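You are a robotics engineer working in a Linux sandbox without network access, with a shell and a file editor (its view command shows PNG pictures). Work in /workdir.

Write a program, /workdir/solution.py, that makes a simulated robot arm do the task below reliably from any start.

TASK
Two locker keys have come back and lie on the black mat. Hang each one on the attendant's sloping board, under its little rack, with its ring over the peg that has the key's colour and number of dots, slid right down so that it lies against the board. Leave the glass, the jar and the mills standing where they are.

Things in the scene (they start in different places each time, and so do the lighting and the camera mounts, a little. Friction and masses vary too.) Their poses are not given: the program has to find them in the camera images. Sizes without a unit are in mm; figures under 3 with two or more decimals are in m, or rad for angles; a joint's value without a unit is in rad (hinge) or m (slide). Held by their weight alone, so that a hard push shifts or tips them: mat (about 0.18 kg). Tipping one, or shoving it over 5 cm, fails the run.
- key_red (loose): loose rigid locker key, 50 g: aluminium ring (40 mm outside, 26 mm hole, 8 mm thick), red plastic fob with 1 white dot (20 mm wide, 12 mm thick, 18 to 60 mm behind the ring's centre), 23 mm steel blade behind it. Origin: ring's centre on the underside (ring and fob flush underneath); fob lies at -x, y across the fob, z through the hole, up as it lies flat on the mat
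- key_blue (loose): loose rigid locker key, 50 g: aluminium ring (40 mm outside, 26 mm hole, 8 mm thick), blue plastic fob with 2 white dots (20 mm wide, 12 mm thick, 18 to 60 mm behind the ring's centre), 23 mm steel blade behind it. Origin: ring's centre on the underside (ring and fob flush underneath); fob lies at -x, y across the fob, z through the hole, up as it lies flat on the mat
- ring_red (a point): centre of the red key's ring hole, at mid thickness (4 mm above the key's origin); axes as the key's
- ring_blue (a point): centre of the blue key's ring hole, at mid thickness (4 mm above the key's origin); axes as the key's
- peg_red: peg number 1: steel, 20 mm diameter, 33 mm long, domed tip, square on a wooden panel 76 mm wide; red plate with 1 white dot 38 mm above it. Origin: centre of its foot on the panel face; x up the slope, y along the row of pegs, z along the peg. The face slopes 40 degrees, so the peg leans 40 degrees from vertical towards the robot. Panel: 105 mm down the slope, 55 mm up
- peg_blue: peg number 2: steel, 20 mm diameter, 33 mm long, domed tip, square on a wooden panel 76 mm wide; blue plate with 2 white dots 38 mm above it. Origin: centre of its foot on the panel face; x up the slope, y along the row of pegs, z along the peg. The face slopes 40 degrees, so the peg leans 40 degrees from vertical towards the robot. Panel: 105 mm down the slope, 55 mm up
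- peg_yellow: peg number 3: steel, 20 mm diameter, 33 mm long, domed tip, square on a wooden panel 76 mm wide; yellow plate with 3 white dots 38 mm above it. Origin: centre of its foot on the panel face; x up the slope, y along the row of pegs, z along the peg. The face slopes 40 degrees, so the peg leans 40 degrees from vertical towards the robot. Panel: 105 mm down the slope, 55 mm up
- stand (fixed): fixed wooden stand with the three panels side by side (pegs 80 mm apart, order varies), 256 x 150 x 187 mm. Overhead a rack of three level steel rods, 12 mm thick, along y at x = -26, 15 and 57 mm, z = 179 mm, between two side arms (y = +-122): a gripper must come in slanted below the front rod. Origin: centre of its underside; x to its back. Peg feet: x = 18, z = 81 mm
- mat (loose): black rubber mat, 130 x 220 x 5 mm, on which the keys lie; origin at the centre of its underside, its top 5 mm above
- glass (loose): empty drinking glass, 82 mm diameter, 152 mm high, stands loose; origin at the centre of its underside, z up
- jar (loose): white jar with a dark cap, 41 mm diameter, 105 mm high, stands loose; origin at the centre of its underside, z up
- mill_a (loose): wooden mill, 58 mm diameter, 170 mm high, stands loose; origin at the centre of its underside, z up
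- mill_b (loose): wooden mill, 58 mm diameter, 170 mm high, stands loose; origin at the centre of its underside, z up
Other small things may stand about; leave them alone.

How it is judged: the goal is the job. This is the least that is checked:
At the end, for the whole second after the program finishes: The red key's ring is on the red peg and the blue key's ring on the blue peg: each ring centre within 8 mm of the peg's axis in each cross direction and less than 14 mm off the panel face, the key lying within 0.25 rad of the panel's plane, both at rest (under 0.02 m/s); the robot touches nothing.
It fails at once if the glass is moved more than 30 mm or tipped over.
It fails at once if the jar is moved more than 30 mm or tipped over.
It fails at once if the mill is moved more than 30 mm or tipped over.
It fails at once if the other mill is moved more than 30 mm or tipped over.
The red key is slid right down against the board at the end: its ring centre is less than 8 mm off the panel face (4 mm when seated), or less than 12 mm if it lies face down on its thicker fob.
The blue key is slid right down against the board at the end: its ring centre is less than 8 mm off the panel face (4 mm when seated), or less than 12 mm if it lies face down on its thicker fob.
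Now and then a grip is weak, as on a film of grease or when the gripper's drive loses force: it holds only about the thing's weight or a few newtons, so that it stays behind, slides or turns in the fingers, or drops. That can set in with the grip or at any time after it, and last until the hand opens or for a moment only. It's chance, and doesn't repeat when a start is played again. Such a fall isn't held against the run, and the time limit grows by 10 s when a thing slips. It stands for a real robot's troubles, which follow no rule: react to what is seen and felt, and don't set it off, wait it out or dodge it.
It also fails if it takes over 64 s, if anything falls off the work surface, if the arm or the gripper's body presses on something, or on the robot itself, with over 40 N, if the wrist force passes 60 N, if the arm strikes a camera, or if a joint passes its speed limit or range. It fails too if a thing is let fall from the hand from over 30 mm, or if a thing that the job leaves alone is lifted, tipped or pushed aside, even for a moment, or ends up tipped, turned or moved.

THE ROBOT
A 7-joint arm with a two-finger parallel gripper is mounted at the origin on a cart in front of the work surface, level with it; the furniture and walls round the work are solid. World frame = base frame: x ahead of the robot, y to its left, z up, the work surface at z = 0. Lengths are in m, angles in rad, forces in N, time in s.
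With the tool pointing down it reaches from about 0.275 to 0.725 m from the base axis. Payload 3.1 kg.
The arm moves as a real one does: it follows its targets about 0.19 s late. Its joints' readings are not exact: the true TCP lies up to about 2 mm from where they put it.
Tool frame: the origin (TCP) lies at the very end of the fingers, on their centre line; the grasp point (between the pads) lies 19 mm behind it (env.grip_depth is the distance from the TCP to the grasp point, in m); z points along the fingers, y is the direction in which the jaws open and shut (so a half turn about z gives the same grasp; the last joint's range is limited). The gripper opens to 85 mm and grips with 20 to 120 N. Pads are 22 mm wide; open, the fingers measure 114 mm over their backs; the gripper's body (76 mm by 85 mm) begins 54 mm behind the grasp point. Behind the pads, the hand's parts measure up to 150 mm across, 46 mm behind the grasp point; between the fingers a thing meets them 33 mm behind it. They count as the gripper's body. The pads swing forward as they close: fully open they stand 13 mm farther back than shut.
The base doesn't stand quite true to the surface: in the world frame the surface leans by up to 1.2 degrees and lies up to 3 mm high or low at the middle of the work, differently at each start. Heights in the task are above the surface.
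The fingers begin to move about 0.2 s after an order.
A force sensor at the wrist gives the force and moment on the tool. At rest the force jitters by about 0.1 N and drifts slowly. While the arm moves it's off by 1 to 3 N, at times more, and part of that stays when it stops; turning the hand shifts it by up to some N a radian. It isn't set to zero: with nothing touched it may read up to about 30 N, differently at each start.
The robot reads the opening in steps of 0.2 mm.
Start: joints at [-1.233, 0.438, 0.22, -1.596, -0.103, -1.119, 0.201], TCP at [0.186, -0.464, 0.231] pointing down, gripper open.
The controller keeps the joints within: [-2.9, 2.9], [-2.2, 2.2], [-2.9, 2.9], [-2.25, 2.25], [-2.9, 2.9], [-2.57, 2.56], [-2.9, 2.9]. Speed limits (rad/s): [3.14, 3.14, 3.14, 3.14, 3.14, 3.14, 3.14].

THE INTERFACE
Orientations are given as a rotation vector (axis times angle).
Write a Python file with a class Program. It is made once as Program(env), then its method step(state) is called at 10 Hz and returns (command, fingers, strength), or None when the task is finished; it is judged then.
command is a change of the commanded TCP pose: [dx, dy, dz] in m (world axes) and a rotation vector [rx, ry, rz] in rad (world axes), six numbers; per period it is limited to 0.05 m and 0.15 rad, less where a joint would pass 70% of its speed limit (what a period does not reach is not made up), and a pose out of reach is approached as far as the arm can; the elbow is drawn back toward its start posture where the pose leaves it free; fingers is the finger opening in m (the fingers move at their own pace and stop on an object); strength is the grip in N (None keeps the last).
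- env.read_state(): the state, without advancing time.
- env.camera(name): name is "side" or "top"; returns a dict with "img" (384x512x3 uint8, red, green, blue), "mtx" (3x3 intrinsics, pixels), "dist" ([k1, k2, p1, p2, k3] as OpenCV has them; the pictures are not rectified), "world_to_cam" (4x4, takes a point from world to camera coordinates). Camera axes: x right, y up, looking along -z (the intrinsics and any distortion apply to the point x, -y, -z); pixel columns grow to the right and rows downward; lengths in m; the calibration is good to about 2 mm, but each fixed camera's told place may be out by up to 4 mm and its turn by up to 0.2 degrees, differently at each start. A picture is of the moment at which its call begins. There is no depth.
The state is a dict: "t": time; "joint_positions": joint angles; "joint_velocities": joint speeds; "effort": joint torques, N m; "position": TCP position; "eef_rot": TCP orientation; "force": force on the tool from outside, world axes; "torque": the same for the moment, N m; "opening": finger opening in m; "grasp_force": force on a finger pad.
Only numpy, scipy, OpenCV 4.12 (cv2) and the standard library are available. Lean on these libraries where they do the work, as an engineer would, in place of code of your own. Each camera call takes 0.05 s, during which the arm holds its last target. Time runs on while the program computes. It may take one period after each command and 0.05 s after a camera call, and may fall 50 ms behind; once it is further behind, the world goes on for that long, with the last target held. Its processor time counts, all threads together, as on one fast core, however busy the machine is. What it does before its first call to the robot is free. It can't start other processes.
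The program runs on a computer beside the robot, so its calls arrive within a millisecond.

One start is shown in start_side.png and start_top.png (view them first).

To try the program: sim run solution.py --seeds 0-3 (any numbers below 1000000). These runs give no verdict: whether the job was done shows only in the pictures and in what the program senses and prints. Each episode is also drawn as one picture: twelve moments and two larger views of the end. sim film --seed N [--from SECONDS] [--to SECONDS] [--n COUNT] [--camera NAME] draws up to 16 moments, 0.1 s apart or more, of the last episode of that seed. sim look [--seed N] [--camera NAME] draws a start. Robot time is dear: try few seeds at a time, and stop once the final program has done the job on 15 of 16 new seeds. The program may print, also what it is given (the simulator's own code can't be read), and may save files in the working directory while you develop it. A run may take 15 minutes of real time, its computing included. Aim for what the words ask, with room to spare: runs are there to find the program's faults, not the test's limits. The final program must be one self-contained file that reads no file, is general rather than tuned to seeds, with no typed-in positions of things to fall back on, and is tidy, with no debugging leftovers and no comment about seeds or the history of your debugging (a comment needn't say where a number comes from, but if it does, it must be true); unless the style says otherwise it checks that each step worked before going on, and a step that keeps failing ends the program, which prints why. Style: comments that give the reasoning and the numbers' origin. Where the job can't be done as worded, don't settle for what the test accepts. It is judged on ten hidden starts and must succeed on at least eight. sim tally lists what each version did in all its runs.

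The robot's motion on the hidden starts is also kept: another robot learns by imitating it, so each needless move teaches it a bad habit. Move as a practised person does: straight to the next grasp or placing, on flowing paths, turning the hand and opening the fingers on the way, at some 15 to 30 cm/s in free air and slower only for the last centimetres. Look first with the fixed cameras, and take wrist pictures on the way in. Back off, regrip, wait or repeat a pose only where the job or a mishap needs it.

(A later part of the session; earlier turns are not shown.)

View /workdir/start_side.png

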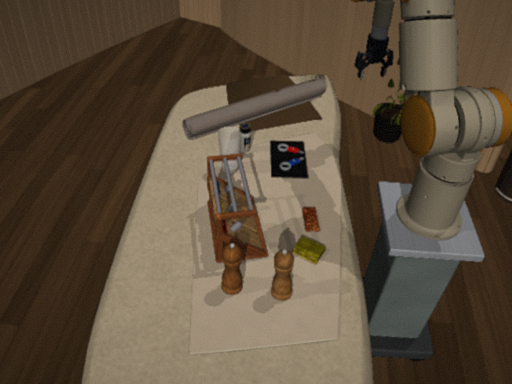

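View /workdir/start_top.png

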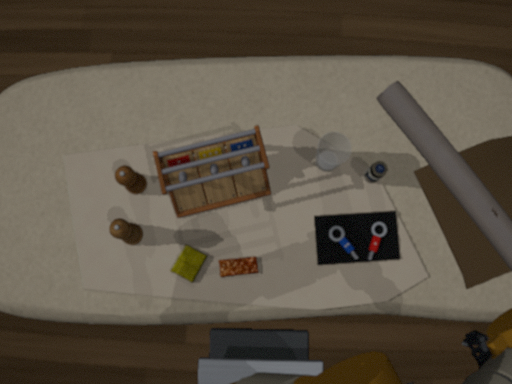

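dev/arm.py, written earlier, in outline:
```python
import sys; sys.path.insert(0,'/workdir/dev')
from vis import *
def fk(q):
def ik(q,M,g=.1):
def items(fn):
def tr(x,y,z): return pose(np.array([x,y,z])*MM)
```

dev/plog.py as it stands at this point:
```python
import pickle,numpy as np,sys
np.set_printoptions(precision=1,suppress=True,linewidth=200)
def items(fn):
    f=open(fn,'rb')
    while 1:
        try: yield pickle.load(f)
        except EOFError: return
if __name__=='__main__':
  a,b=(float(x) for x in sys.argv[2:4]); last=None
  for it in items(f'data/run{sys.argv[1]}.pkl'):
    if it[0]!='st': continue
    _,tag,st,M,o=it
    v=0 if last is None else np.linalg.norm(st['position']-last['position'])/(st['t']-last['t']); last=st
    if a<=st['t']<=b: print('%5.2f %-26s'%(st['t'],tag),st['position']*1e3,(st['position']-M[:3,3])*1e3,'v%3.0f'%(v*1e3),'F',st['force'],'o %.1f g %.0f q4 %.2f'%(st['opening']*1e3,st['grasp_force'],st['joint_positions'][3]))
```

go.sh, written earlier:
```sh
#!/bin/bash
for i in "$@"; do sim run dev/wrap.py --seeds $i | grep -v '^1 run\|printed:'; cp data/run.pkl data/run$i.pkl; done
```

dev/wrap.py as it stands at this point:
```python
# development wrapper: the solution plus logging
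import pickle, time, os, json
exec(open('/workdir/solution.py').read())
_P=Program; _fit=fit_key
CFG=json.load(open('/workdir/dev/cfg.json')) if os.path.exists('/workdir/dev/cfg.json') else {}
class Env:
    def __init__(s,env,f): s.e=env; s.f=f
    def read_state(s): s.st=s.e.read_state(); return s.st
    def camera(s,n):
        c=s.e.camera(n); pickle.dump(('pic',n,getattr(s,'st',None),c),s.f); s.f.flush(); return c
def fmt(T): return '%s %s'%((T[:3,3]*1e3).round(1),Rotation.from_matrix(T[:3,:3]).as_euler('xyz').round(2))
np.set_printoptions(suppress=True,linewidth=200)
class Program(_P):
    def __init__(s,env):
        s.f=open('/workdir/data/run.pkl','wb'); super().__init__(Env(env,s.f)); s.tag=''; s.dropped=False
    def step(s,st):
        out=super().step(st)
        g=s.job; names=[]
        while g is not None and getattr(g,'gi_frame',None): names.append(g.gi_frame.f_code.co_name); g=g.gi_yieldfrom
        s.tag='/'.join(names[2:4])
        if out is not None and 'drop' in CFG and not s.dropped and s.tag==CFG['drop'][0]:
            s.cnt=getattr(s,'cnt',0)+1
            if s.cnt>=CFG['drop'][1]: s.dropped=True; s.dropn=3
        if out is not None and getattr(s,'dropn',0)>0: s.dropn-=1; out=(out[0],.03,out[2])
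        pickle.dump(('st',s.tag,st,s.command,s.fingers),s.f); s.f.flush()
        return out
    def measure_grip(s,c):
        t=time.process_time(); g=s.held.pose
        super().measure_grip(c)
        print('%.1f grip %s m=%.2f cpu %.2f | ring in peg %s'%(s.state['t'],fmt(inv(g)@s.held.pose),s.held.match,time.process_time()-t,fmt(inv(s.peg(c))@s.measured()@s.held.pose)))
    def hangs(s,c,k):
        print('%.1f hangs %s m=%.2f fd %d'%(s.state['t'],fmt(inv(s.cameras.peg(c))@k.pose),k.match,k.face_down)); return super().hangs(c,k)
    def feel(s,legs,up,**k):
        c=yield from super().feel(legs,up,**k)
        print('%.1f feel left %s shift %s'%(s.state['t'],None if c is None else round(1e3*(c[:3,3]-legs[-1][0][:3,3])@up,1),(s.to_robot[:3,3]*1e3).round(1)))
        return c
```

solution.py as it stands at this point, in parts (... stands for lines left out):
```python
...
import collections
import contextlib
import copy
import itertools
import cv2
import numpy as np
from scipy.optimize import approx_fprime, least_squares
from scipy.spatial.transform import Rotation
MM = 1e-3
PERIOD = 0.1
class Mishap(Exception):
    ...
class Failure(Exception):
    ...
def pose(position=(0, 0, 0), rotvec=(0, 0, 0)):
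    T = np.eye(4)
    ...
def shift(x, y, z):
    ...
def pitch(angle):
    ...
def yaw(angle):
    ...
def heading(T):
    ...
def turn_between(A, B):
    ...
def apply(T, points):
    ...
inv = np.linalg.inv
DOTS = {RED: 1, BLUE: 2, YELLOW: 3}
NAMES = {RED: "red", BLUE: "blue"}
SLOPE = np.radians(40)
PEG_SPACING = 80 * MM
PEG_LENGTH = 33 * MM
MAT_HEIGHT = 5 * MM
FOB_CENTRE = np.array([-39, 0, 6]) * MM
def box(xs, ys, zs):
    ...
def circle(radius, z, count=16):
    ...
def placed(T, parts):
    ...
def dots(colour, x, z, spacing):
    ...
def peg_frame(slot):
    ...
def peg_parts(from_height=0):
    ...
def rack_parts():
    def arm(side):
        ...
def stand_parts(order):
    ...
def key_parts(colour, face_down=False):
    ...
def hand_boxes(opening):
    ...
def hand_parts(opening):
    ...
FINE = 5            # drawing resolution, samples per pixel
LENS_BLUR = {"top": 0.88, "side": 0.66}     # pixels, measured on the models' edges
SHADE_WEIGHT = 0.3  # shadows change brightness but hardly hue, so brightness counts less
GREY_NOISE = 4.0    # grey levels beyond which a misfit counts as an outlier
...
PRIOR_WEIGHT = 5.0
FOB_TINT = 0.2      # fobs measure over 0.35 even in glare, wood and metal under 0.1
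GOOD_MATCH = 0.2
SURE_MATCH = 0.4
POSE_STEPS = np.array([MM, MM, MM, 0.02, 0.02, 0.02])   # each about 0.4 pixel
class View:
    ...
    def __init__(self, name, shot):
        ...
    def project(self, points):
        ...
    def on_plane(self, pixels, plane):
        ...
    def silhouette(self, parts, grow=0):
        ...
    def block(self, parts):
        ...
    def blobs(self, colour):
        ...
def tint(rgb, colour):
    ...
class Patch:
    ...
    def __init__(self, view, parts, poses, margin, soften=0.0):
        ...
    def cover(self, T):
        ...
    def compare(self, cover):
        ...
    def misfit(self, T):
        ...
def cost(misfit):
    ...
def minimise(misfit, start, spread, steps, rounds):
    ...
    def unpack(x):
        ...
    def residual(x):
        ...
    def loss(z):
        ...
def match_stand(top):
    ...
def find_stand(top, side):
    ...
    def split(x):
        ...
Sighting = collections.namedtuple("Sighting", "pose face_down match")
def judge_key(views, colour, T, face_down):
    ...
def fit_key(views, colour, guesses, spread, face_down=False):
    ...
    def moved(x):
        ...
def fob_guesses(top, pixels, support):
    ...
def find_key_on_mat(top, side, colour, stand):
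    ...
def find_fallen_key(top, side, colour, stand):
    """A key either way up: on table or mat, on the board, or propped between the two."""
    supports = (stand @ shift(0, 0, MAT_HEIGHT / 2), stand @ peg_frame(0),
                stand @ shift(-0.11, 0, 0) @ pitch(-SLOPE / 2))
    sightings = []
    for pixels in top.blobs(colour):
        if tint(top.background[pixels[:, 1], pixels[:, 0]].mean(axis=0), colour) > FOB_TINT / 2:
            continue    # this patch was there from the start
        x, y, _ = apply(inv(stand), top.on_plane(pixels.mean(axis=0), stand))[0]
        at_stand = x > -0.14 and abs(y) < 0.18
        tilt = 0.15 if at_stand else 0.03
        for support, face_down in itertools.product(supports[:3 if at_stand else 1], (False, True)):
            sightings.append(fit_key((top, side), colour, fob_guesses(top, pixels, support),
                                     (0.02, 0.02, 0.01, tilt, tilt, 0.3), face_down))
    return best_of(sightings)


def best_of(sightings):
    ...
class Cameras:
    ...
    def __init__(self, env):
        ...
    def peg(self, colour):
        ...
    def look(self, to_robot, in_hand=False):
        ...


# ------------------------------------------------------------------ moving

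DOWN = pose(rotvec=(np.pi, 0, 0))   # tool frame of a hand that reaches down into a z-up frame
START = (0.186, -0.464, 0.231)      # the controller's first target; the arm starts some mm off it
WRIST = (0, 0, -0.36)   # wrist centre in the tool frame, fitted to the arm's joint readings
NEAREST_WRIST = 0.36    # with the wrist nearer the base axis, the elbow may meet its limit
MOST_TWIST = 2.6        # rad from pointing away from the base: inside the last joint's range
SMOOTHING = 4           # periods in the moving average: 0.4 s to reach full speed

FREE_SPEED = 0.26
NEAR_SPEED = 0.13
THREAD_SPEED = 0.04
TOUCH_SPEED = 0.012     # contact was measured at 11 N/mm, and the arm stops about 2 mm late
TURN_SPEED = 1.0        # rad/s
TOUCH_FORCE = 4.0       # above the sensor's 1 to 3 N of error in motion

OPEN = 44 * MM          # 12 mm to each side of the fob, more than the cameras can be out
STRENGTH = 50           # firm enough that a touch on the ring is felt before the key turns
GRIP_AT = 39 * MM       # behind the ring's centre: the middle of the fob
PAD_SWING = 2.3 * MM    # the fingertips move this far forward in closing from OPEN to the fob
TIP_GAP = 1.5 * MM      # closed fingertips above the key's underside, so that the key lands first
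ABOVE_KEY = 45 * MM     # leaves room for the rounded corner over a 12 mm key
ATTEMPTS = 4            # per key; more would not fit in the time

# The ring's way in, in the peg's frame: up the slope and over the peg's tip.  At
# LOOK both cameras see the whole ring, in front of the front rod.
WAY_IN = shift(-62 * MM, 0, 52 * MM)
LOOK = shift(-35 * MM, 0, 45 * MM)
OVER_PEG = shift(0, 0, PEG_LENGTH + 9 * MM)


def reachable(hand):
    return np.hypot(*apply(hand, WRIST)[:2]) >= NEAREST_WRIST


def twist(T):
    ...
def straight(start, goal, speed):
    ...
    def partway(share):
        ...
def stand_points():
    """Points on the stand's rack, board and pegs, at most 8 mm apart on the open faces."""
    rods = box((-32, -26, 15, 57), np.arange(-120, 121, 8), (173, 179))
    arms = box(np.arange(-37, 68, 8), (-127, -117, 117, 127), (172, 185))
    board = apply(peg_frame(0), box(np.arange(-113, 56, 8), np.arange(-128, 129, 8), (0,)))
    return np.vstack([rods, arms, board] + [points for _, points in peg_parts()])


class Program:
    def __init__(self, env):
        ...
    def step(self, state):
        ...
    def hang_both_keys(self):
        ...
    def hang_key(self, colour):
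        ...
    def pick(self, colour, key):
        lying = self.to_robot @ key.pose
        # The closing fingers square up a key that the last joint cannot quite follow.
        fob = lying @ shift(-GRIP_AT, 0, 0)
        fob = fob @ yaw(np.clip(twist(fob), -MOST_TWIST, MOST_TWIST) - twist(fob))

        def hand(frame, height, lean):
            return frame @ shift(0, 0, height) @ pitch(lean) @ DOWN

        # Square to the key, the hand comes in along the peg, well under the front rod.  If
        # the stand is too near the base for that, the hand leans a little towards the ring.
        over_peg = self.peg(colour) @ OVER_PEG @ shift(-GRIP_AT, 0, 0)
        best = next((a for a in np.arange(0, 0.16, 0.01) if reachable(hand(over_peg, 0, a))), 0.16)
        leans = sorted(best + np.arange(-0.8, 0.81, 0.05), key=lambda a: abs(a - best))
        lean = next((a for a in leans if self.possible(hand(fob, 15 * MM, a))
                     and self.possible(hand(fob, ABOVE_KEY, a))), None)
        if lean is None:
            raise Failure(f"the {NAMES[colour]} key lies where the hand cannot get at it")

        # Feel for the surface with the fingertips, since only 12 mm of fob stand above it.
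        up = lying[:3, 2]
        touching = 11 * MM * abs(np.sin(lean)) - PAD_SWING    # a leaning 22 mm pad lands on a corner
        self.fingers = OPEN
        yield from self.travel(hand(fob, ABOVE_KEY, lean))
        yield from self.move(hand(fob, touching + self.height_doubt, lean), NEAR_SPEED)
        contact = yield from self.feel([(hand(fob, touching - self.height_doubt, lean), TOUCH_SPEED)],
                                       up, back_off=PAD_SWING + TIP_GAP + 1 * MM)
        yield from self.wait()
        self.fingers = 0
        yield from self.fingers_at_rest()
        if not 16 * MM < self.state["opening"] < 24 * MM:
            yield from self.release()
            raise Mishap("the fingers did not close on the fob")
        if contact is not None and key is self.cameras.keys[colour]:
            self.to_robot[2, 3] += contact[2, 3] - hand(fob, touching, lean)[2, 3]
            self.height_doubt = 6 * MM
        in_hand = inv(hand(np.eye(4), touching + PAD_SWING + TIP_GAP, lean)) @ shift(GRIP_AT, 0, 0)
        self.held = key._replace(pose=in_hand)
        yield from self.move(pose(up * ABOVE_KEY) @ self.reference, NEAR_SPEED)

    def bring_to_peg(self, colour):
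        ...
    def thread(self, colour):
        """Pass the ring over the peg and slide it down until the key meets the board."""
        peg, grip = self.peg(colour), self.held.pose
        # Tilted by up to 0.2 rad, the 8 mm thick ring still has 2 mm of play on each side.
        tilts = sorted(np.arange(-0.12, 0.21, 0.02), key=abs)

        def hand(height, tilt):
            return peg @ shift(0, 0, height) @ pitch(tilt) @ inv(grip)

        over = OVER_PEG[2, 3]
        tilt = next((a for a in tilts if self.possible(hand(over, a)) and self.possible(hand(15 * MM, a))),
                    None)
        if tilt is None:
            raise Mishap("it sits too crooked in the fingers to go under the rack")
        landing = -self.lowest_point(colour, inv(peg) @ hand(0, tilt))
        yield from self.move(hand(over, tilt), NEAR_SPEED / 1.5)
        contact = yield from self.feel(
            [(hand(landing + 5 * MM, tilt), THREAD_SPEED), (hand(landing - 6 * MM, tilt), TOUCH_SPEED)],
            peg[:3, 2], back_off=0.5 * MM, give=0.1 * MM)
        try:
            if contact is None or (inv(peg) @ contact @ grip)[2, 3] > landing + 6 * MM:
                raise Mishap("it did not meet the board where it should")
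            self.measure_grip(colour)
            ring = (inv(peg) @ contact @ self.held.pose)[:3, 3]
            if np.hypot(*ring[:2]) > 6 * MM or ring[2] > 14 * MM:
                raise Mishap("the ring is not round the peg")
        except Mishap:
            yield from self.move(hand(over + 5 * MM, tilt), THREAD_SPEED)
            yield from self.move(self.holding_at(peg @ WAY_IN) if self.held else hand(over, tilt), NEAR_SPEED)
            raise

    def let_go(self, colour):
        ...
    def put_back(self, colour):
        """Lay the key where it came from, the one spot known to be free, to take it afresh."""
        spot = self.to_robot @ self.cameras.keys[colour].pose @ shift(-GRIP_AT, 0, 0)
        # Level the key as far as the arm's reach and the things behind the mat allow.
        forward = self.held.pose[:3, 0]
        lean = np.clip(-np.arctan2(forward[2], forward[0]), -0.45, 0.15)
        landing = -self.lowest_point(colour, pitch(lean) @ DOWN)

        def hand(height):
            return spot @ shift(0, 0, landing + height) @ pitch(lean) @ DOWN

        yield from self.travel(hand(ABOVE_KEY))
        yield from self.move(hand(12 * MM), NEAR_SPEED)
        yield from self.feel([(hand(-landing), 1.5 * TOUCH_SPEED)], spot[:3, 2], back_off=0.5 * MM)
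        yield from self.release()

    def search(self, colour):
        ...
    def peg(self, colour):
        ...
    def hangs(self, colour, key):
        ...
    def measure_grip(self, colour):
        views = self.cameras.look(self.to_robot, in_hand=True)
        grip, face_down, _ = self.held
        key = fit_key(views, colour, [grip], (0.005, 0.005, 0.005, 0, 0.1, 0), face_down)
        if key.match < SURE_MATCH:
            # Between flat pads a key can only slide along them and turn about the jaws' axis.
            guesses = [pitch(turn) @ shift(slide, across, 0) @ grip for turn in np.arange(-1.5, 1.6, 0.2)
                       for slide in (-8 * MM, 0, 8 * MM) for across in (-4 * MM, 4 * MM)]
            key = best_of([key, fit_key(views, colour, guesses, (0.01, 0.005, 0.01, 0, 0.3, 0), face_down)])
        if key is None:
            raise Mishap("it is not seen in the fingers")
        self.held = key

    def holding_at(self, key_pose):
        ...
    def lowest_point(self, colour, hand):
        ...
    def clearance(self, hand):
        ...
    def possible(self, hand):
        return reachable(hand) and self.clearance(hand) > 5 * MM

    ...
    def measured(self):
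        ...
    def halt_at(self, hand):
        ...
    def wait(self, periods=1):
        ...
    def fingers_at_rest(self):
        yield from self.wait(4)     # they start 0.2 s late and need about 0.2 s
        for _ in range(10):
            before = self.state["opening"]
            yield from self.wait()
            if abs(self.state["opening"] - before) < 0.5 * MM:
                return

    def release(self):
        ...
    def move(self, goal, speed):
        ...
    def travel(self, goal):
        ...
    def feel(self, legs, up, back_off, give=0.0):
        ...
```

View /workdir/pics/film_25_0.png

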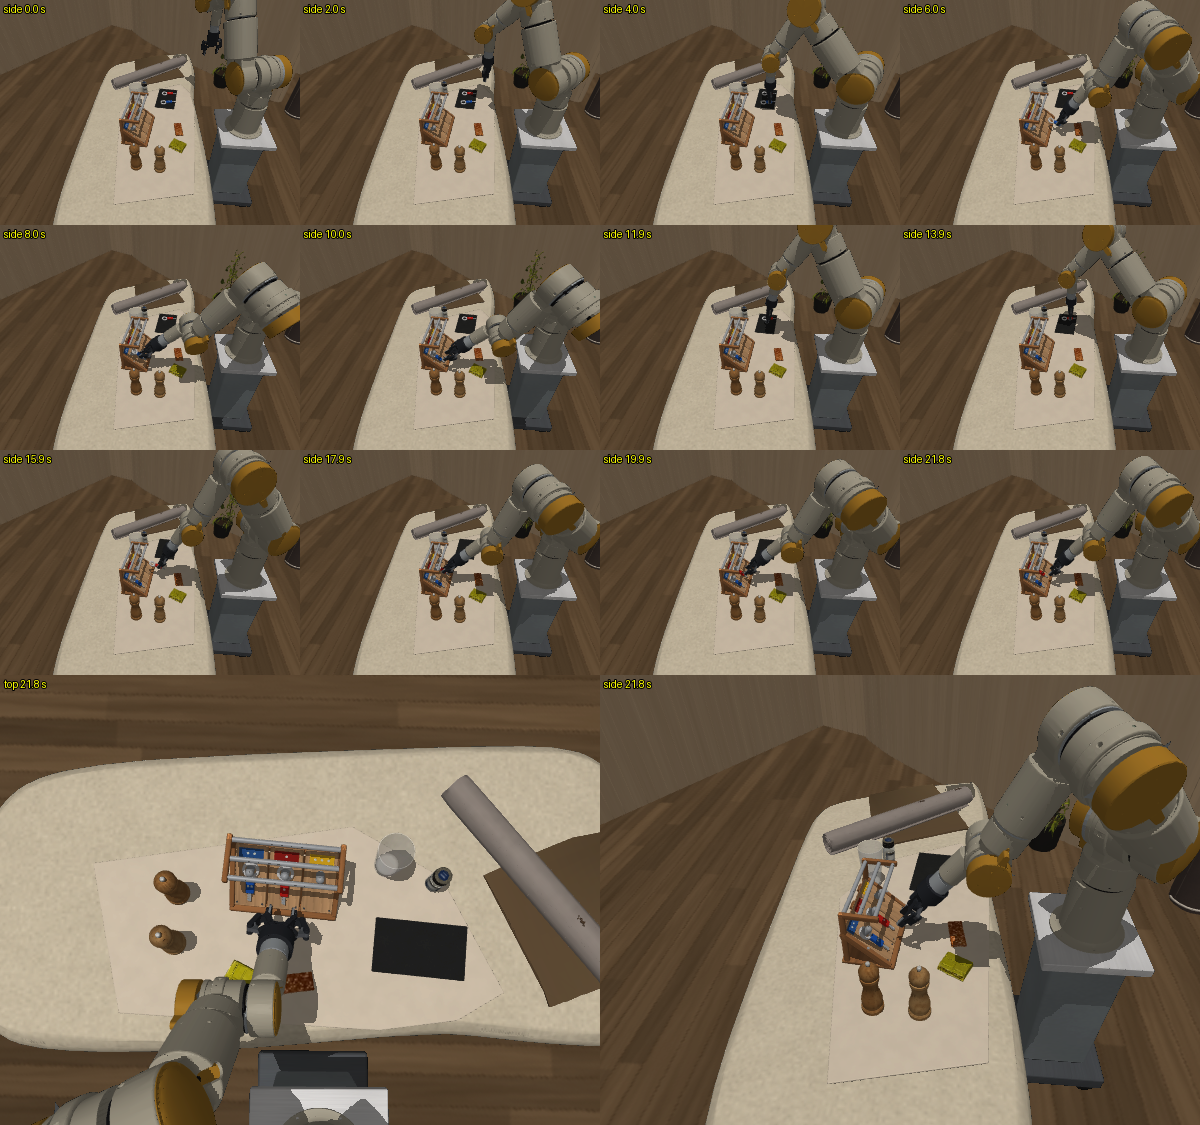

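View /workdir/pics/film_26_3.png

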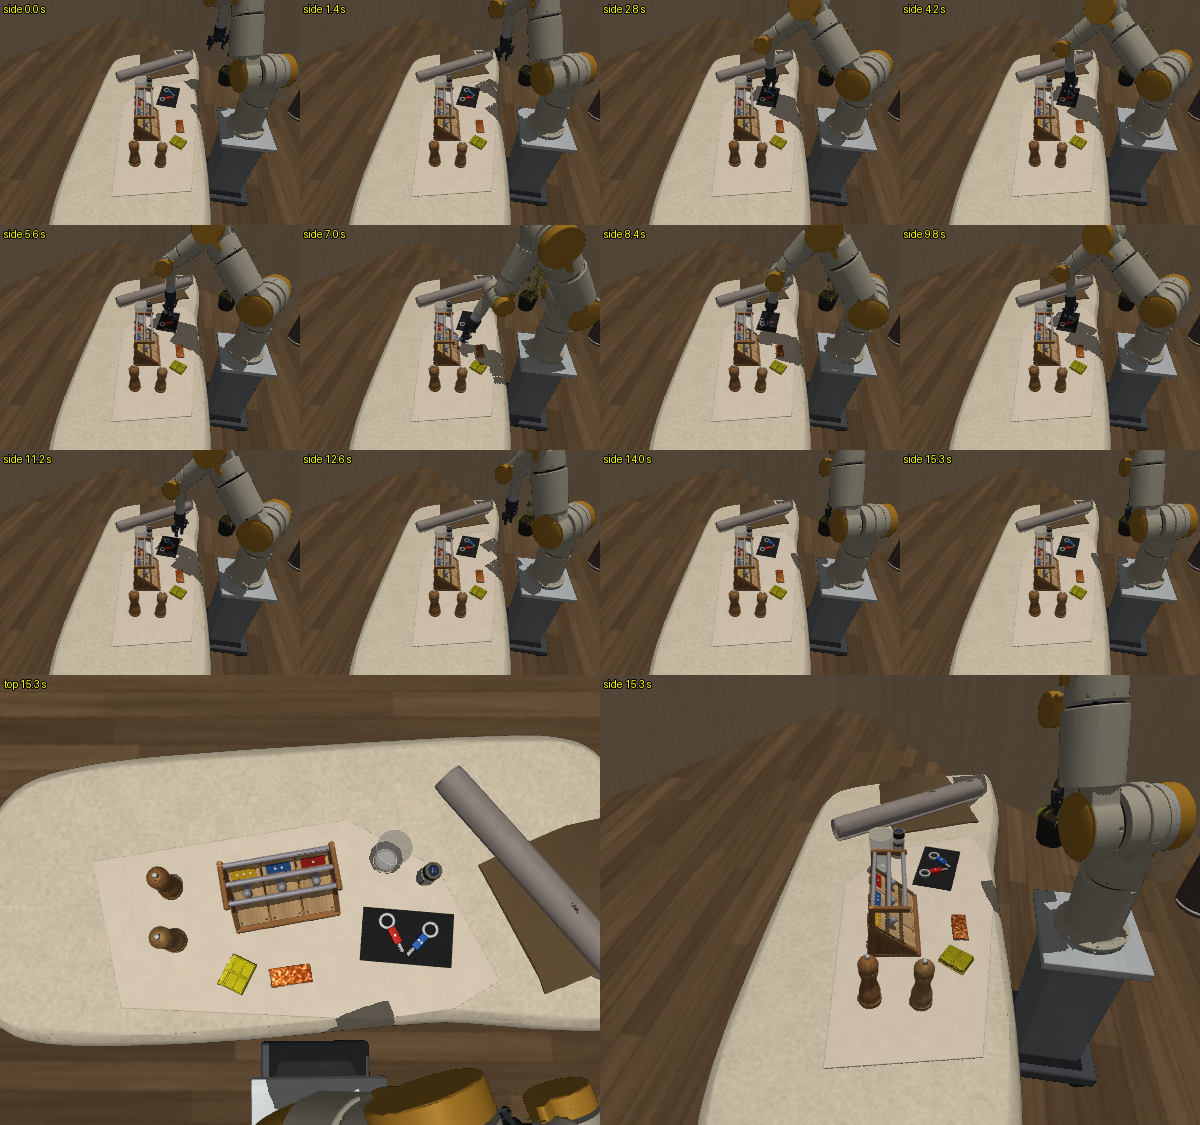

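```bash
cd /workdir; cat > dev/t8.py <<'EOF'
import sys; sys.path.insert(0,'dev')
from arm import *
np.set_printoptions(precision=3,suppress=True,linewidth=200)
rng=np.random.default_rng(0); rows=[]
for it in range(150):
    sx,sy,yw=rng.uniform([.58,.065,-8],[.62,.145,20]); py=rng.choice([-.08,0,.08]); dt=rng.uniform(0,9)
    P=pose((sx,sy,0),(0,0,np.radians(yw)))@peg_frame(py)
    K=pose((.5,rng.uniform(-.3,-.16),.005),(0,0,rng.uniform(-.7,.7)))@tr(-39,0,40)@DOWN
    q=Q0
    for M in itertools.chain(line(fk(Q0)[0],K),[K]*20): q=ik(q,M,.06)
    A=K
    for u,n,d in ((-62,52,10),(-35,45,5),(0,42,0)):
        B=P@tr(u,0,n)@pose(r=(0,np.radians(dt+d),0))@tr(-39,0,2.5)@DOWN
        for M in itertools.chain(line(A,B,.25 if u<-60 else .1),[B]*2): q=ik(q,M,.06)
        A=B; w=at(B,(0,0,-.36)); tw=np.angle(complex(*B[:2,0])/complex(*B[:2,3]))
        rows.append([np.hypot(*w[:2]),w[2],tw,q[3]])
R=np.array(rows); A=np.c_[np.ones(len(R)),R[:,0]-.35,R[:,1]-.38,R[:,2]]
c=np.linalg.lstsq(A,R[:,3],rcond=None)[0]; print(c,np.std(A@c-R[:,3]),np.abs(A@c-R[:,3]).max())
for r0 in (.33,.34,.35,.36): 
    m=abs(R[:,0]-r0)<.005; print(r0,R[m,3].min(),R[m,3].max(),R[m,2].min(),R[m,2].max())
for s in (0,3):
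  L=[i for i in items(f'data/run{s}.pkl') if i[0]=='st']
  for l in L[50:200:7]:
    st=l[2]; B=pose(st['position'],st['eef_rot']);w=at(B,(0,0,-.36)); tw=np.angle(complex(*B[:2,0])/complex(*B[:2,3]))
    if np.hypot(*w[:2])<.42: print(s,l[1],np.array([np.hypot(*w[:2]),w[2],tw,st['joint_positions'][3],c@[1,np.hypot(*w[:2])-.35,w[2]-.38,tw]]))
EOF
OMP_NUM_THREADS=1 python3 dev/t8.py
cat > dev/replay.py <<'EOF'
import sys,pickle,time; sys.path.insert(0,'/workdir'); sys.path.insert(0,'/workdir/dev')
from solution import *
from plog import items
np.set_printoptions(precision=3,suppress=True,linewidth=200)
class Env:
    def __init__(s,fn): s.p=[i for i in items(fn) if i[0]=='pic']; s.i=0
    def read_state(s): return s.p[s.i][2]
    def camera(s,n): assert s.p[s.i][1]==n; s.i+=1; return s.p[s.i-1][3]
EOF
cat > dev/t9.py <<'EOF'
from replay import *
e=Env('data/run3.pkl'); C=Cameras(e); e.i=4
top,side=C.look(np.eye(4))
for p in top.blobs(BLUE): b=top.background[p[:,1],p[:,0]].mean(0); print(p.mean(0),len(p),b,tint(b,BLUE))
EOF
python3 dev/t9.py
```

```text
[-2.151  2.723  0.019 -0.351] 0.028632107516154713 0.09793270273055743
0.33 -2.2857684860967926 -2.1062102630583057 -0.2081312189497408 0.1824877097833416
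0.34 -2.2807837046109674 -2.0711900344685836 -0.2244171575876012 0.18335782576702167
0.35 -2.2580126635102125 -2.0615214788934972 -0.29225532908409635 0.2257236960855798
0.36 -2.268456495436877 -1.9902156303883036 -0.39400135531624625 0.3001073499518659
0 bring_to_peg/travel [ 0.374  0.398  0.046 -2.098 -2.102]
0 bring_to_peg/wait [ 0.361  0.349 -0.364 -1.946 -1.993]
0 thread/move [ 0.385  0.35  -0.389 -1.853 -1.92 ]
0 thread/feel [ 0.4    0.343 -0.368 -1.804 -1.887]
0 thread/feel [ 0.413  0.324 -0.363 -1.765 -1.854]
0 let_go/move [ 0.415  0.321 -0.361 -1.756 -1.847]
0 pick/travel [ 0.371  0.328 -0.393 -1.887 -1.957]
0 pick/travel [ 0.344  0.362 -0.157 -2.108 -2.112]
0 pick/travel [ 0.401  0.398  0.23  -2.114 -2.091]
0 bring_to_peg/travel [ 0.372  0.4   -0.033 -2.07  -2.078]
0 bring_to_peg/wait [ 0.364  0.374 -0.263 -1.991 -2.022]
0 thread/feel [ 0.363  0.362 -0.253 -1.985 -2.027]
0 thread/feel [ 0.371  0.34  -0.243 -1.956 -2.008]
0 thread/feel [ 0.382  0.326 -0.239 -1.921 -1.98 ]
0 let_go/move [ 0.384  0.324 -0.238 -1.915 -1.976]
0  [ 0.362  0.364 -0.262 -1.98  -2.027]
3 bring_to_peg/wait [ 0.366  0.399  0.034 -2.162 -2.12 ]
3 put_back/travel [ 0.379  0.399 -0.011 -2.113 -2.068]
3 search/wait [ 0.399  0.495  0.183 -2.    -2.078]
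3 search/travel [ 0.388  0.5    0.238 -2.023 -2.129]
3 search/wait [ 0.384  0.502  0.424 -2.005 -2.205]
[235.376 160.917] 157 [29.624 46.153 76.121] 0.36977
[365.583 229.699] 163 [14.807 17.143 20.574] 0.1041306
```

```bash
cd /workdir; cat > dev/ed.py <<'EOF'
def edit(pairs,fn='/workdir/solution.py'):
    s=open(fn).read()
    for a,b in pairs:
        assert s.count(a)==1,(s.count(a),a)
        s=s.replace(a,b)
    open(fn,'w').write(s)
EOF
python3 - <<'EOF'
import sys; sys.path.insert(0,'dev')
from ed import edit
edit([
('''        if tint(top.background[pixels[:, 1], pixels[:, 0]].mean(axis=0), colour) > FOB_TINT / 2:
            continue    # this patch was there from the start
''','''        now, before = (tint(image[pixels[:, 1], pixels[:, 0]].mean(axis=0), colour)
                       for image in (top.image, top.background))
        if now - before < FOB_TINT / 2:
            continue    # this patch was there from the start
'''),
('''NEAREST_WRIST = 0.36    # with the wrist nearer the base axis, the elbow may meet its limit
''',''),
('''    return np.hypot(*apply(hand, WRIST)[:2]) >= NEAREST_WRIST
''','''    """The elbow folds to its limit when a slanted hand brings the wrist too near the base.

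    The arm's joints are offset sideways, so a hand turned to the right has more room.
    By the joint readings, this bound keeps the elbow within about 2.22 of its 2.25 rad.
    """
    return np.hypot(*apply(hand, WRIST)[:2]) >= 0.347 + 0.12 * np.clip(twist(hand), -0.25, 0.1)
'''),
('''    rods = box((-32, -26, 15, 57), np.arange(-120, 121, 8), (173, 179))
''','''    rods = np.vstack([circle(6, y, 8)[:, [0, 2, 1]] + (x * MM, 0, 179 * MM)
                      for x in (-26, 15) for y in range(-120, 121, 16)])
'''),
('''    """Points on the stand's rack, board and pegs, at most 8 mm apart on the open faces."""''',
'''    """Points on the parts of the stand that the hand can meet, closer than a finger is wide."""'''),
("TOUCH_SPEED = 0.012 ","TOUCH_SPEED = 0.011 "),
("GRIP_AT = 39 * MM       # behind the ring's centre: the middle of the fob","GRIP_AT = 40 * MM       # behind the ring's centre: the middle of the fob"),
('''        yield from self.wait()
        self.fingers = 0
''','''        yield from self.wait(2)     # the fingertips must be up before they swing forward
        self.fingers = 0
'''),
('''        over = OVER_PEG[2, 3]
        tilt = next((a for a in tilts if self.possible(hand(over, a)) and self.possible(hand(15 * MM, a))),
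                    None)
        if tilt is None:
''','''        # Over the tip it is the arm's reach that may call for a tilt, further down the front rod.
        over, tilt = (next((a for a in tilts if self.possible(hand(height, a))), None)
                      for height in (ABOVE_BOARD, 12 * MM))
        if over is None or tilt is None:
'''),
('''        yield from self.move(hand(over, tilt), NEAR_SPEED / 1.5)
''','''        yield from self.move(hand(ABOVE_BOARD, over), NEAR_SPEED / 1.5)
'''),
("back_off=0.5 * MM, give","back_off=2 * MM, give"),
("spot[:3, 2], back_off=0.5 * MM","spot[:3, 2], back_off=2 * MM"),
('''            yield from self.move(hand(over + 5 * MM, tilt), THREAD_SPEED)
            yield from self.move(self.holding_at(peg @ WAY_IN) if self.held else hand(over, tilt), NEAR_SPEED)
''','''            yield from self.move(hand(ABOVE_BOARD + 5 * MM, over), THREAD_SPEED)
            yield from self.move(pose(-peg[:3, 0] * 35 * MM) @ self.reference, NEAR_SPEED)
'''),
("OVER_PEG = shift(0, 0, PEG_LENGTH + 9 * MM)","ABOVE_BOARD = PEG_LENGTH + 9 * MM"),
("self.peg(colour) @ OVER_PEG @ shift(-GRIP_AT, 0, 0)","self.peg(colour) @ shift(-GRIP_AT, 0, ABOVE_BOARD)"),
("np.arange(0, 0.16, 0.01) if reachable(hand(over_peg, 0, a))), 0.16)","np.arange(0, 0.12, 0.01) if reachable(hand(over_peg, 0, a))), 0.12)"),
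('''        key = fit_key(views, colour, [grip], (0.005, 0.005, 0.005, 0, 0.1, 0), face_down)
        if key.match < SURE_MATCH:
''','''        key = fit_key(views, colour, [grip], (0.006, 0.006, 0.006, 0, 0, 0), face_down)
        # A turn in the fingers shows best in the ring's height.
        if key.match < SURE_MATCH or abs((inv(grip) @ key.pose)[2, 3]) > 5 * MM:
'''),
("(0.01, 0.005, 0.01, 0, 0.3, 0)","(0.01, 0.006, 0.005, 0, 0.3, 0)"),
("self.clearance(hand) > 5 * MM","self.clearance(hand) > 4 * MM"),
])
edit([("        pickle.dump(('st'","        s.q4=min(getattr(s,'q4',0),st['joint_positions'][3])\n        if s.held and st['grasp_force']<30 and not getattr(s,'weak',0): s.weak=1; print('%.1f WEAK force %.1f'%(st['t'],st['grasp_force']),s.tag)\n        if out is None: print('min q4 %.2f'%s.q4)\n        pickle.dump(('st'")],'dev/wrap.py')
EOF
dev/go.sh 3 11 1 17 9
```

```text
seed 3: stopped at 10.30 s: the force at the wrist passed 60 N (10.3 s, 0.8 s of it while the program computed)
  peaks (forces smoothed over 0.04 s; joint_speed as a share of its limit): {'wrist_N': 60.69, 'joint_speed': 0.33}
    4.3 feel left 7.0 shift [ 0.   0.  -0.1]
    5.2 WEAK force 5.4 pick/move
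    7.3 grip [-4.1 -4.6 -2.6] [0.  0.1 0. ] m=0.78 cpu 0.23 | ring in peg [-41.8  -4.8  45.1] [-0.    0.25 -0.  ]
    10.2 feel left 4.4 shift [-0.7  4.6 -4.1]
seed 3 drawn, picture: /workdir/pics/film_27_3.png
seed 11: stopped at 19.73 s: the force at the wrist passed 60 N (19.73 s, 0.56 s of it while the program computed)
  peaks (forces smoothed over 0.04 s; joint_speed as a share of its limit): {'wrist_N': 60.19, 'joint_speed': 0.39}
    4.3 feel left 8.7 shift [0.  0.  1.4]
    7.9 grip [ 0.4 -2.7  1.1] [0. 0. 0.] m=0.77 cpu 0.04 | ring in peg [-37.5  -1.   48. ] [ 0.    0.   -0.01]
    10.4 feel left 5.9 shift [ 0.2  2.7 -0.9]
    10.4 grip [0. 0. 0.] [0. 0. 0.] m=0.81 cpu 0.02 | ring in peg [ 0.5  0.4 -0.1] [0. 0. 0.]
    11.6 hangs [-2.   0.6 -0.8] [-0.    0.    0.01] m=0.86 fd 0
    14.6 feel left 5.3 shift [ 0.2  2.7 -0.9]
    17.2 grip [-0.9 -0.   1.5] [-0.  0.  0.] m=0.69 cpu 0.03 | ring in peg [-34.5   2.3  48.3] [ 0.01  0.11 -0.  ]
    19.6 feel left 7.1 shift [ 0.2  2.7 -1.6]
    19.6 grip [ 0.4 -0.5 -1.5] [-0.  0.  0.] m=0.79 cpu 0.03 | ring in peg [ 0.8 -0.5 -0.4] [-0. -0. -0.]
seed 11 drawn, picture: /workdir/pics/film_28_11.png
seed 1: stopped at 74.00 s: out of time (74.0 s, 1.63 s of it while the program computed)
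  peaks (forces smoothed over 0.04 s; joint_speed as a share of its limit): {'wrist_N': 55.36, 'joint_speed': 0.32}
    4.5 feel left 6.5 shift [ 0.   0.  -3.3]
    7.8 grip [-2.9  1.  -1.2] [0. 0. 0.] m=0.66 cpu 0.04 | ring in peg [-40.1   3.6  46.2] [0.   0.07 0.  ]
    10.2 feel left 5.9 shift [ 0.3 -0.9 -7.9]
    10.2 grip [1.4 0.2 1.4] [0. 0. 0.] m=0.74 cpu 0.03 | ring in peg [1.9 0.3 1.3] [ 0. -0.  0.]
    11.4 hangs [-1.6 -0.5  1.5] [ 0.    0.   -0.02] m=0.78 fd 0
    14.8 feel left 8.1 shift [ 0.3 -0.9 -7.9]
    15.8 WEAK force 18.2 pick/move
    18.1 grip [-4.4  3.7  0.5] [0. 0. 0.] m=0.75 cpu 0.03 | ring in peg [-35.3   5.5  47.1] [0.   0.01 0.01]
    20.2 feel left 8.4 shift [ 1.5 -4.4 -5.8]
    blue key, attempt 1: it is not seen in the fingers
    24.8 feel left 2.9 shift [ 1.5 -4.4 -5.8]
    27.6 hangs [-267.7 -290.3  129.9] [0.23 0.62 0.35] m=0.79 fd 0
    30.5 feel left 7.7 shift [ 1.5 -4.4 -5.8]
    33.8 grip [-6.  -0.2  1.2] [0. 0. 0.] m=0.75 cpu 0.04 | ring in peg [-36.6   2.   47.7] [0.   0.01 0.01]
    35.9 feel left 8.7 shift [ 1.4 -4.2 -5.8]
    blue key, attempt 2: it is not seen in the fingers
    40.4 feel left 3.0 shift [ 1.4 -4.2 -5.8]
    43.2 hangs [-268.2 -290.5  130.9] [0.24 0.63 0.35] m=0.79 fd 0
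    46.2 feel left 7.2 shift [ 1.4 -4.2 -5.8]
    49.5 grip [-6.1 -0.1  1.7] [0. 0. 0.] m=0.75 cpu 0.04 | ring in peg [-36.6   2.   48.2] [0.   0.01 0.01]
    51.6 feel left 8.6 shift [ 1.4 -4.1 -5.8]
    blue key, attempt 3: it is not seen in the fingers
    56.2 feel left 2.0 shift [ 1.4 -4.1 -5.8]
    59.0 hangs [-268.5 -290.3  130.8] [0.24 0.63 0.36] m=0.78 fd 0
    61.9 feel left 7.1 shift [ 1.4 -4.1 -5.8]
    65.2 grip [-6.6 -0.1  1.2] [0. 0. 0.] m=0.75 cpu 0.04 | ring in peg [-37.1   2.2  47.8] [0.   0.01 0.01]
    67.3 feel left 8.6 shift [ 1.4 -4.  -5.8]
    blue key, attempt 4: it is not seen in the fingers
    71.9 feel left 2.1 shift [ 1.4 -4.  -5.8]
seed 1 drawn, picture: /workdir/pics/film_29_1.png
seed 17: stopped at 10.05 s: the force at the wrist passed 60 N (10.05 s, 0.57 s of it while the program computed)
  peaks (forces smoothed over 0.04 s; joint_speed as a share of its limit): {'wrist_N': 60.09, 'joint_speed': 0.31}
    4.3 feel left 8.4 shift [ 0.   0.  -6.8]
    7.5 grip [ 0.5 -2.1  0.8] [0. 0. 0.] m=0.75 cpu 0.04 | ring in peg [-35.9  -0.2  47.4] [ 0. -0. -0.]
    9.9 feel left 6.6 shift [-0.1  2.1 -9.4]
    9.9 grip [-0.2 -0.   0.7] [0. 0. 0.] m=0.82 cpu 0.03 | ring in peg [0.2 0.1 1.3] [0. 0. 0.]
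seed 17 drawn, picture: /workdir/pics/film_30_17.png
seed 9: stopped at 19.54 s: the force at the wrist passed 60 N (19.54 s, 0.64 s of it while the program computed)
  peaks (forces smoothed over 0.04 s; joint_speed as a share of its limit): {'wrist_N': 60.52, 'joint_speed': 0.31}
    3.8 feel left 14.7 shift [0.  0.  7.2]
    7.4 grip [ 1.4 -0.4  0.9] [0. 0. 0.] m=0.74 cpu 0.04 | ring in peg [-35.1  -0.3  48.8] [-0.    0.01 -0.  ]
    9.7 feel left 6.5 shift [-0.1  0.4 10.8]
    9.7 grip [0.5 0.  0.9] [0. 0. 0.] m=0.80 cpu 0.04 | ring in peg [ 0.9 -0.8  1.4] [-0.  0. -0.]
    10.9 hangs [-2.3 -1.1  0.7] [ 0.  0. -0.] m=0.79 fd 0
    14.0 feel left 3.5 shift [-0.1  0.4 10.8]
    16.9 grip [-1.9 -0.2 -2.3] [0. 0. 0.] m=0.80 cpu 0.03 | ring in peg [-34.2   2.2  45.9] [0.   0.01 0.  ]
    19.4 feel left 5.6 shift [-0.2  0.6  8.3]
seed 9 drawn, picture: /workdir/pics/film_31_9.png
```

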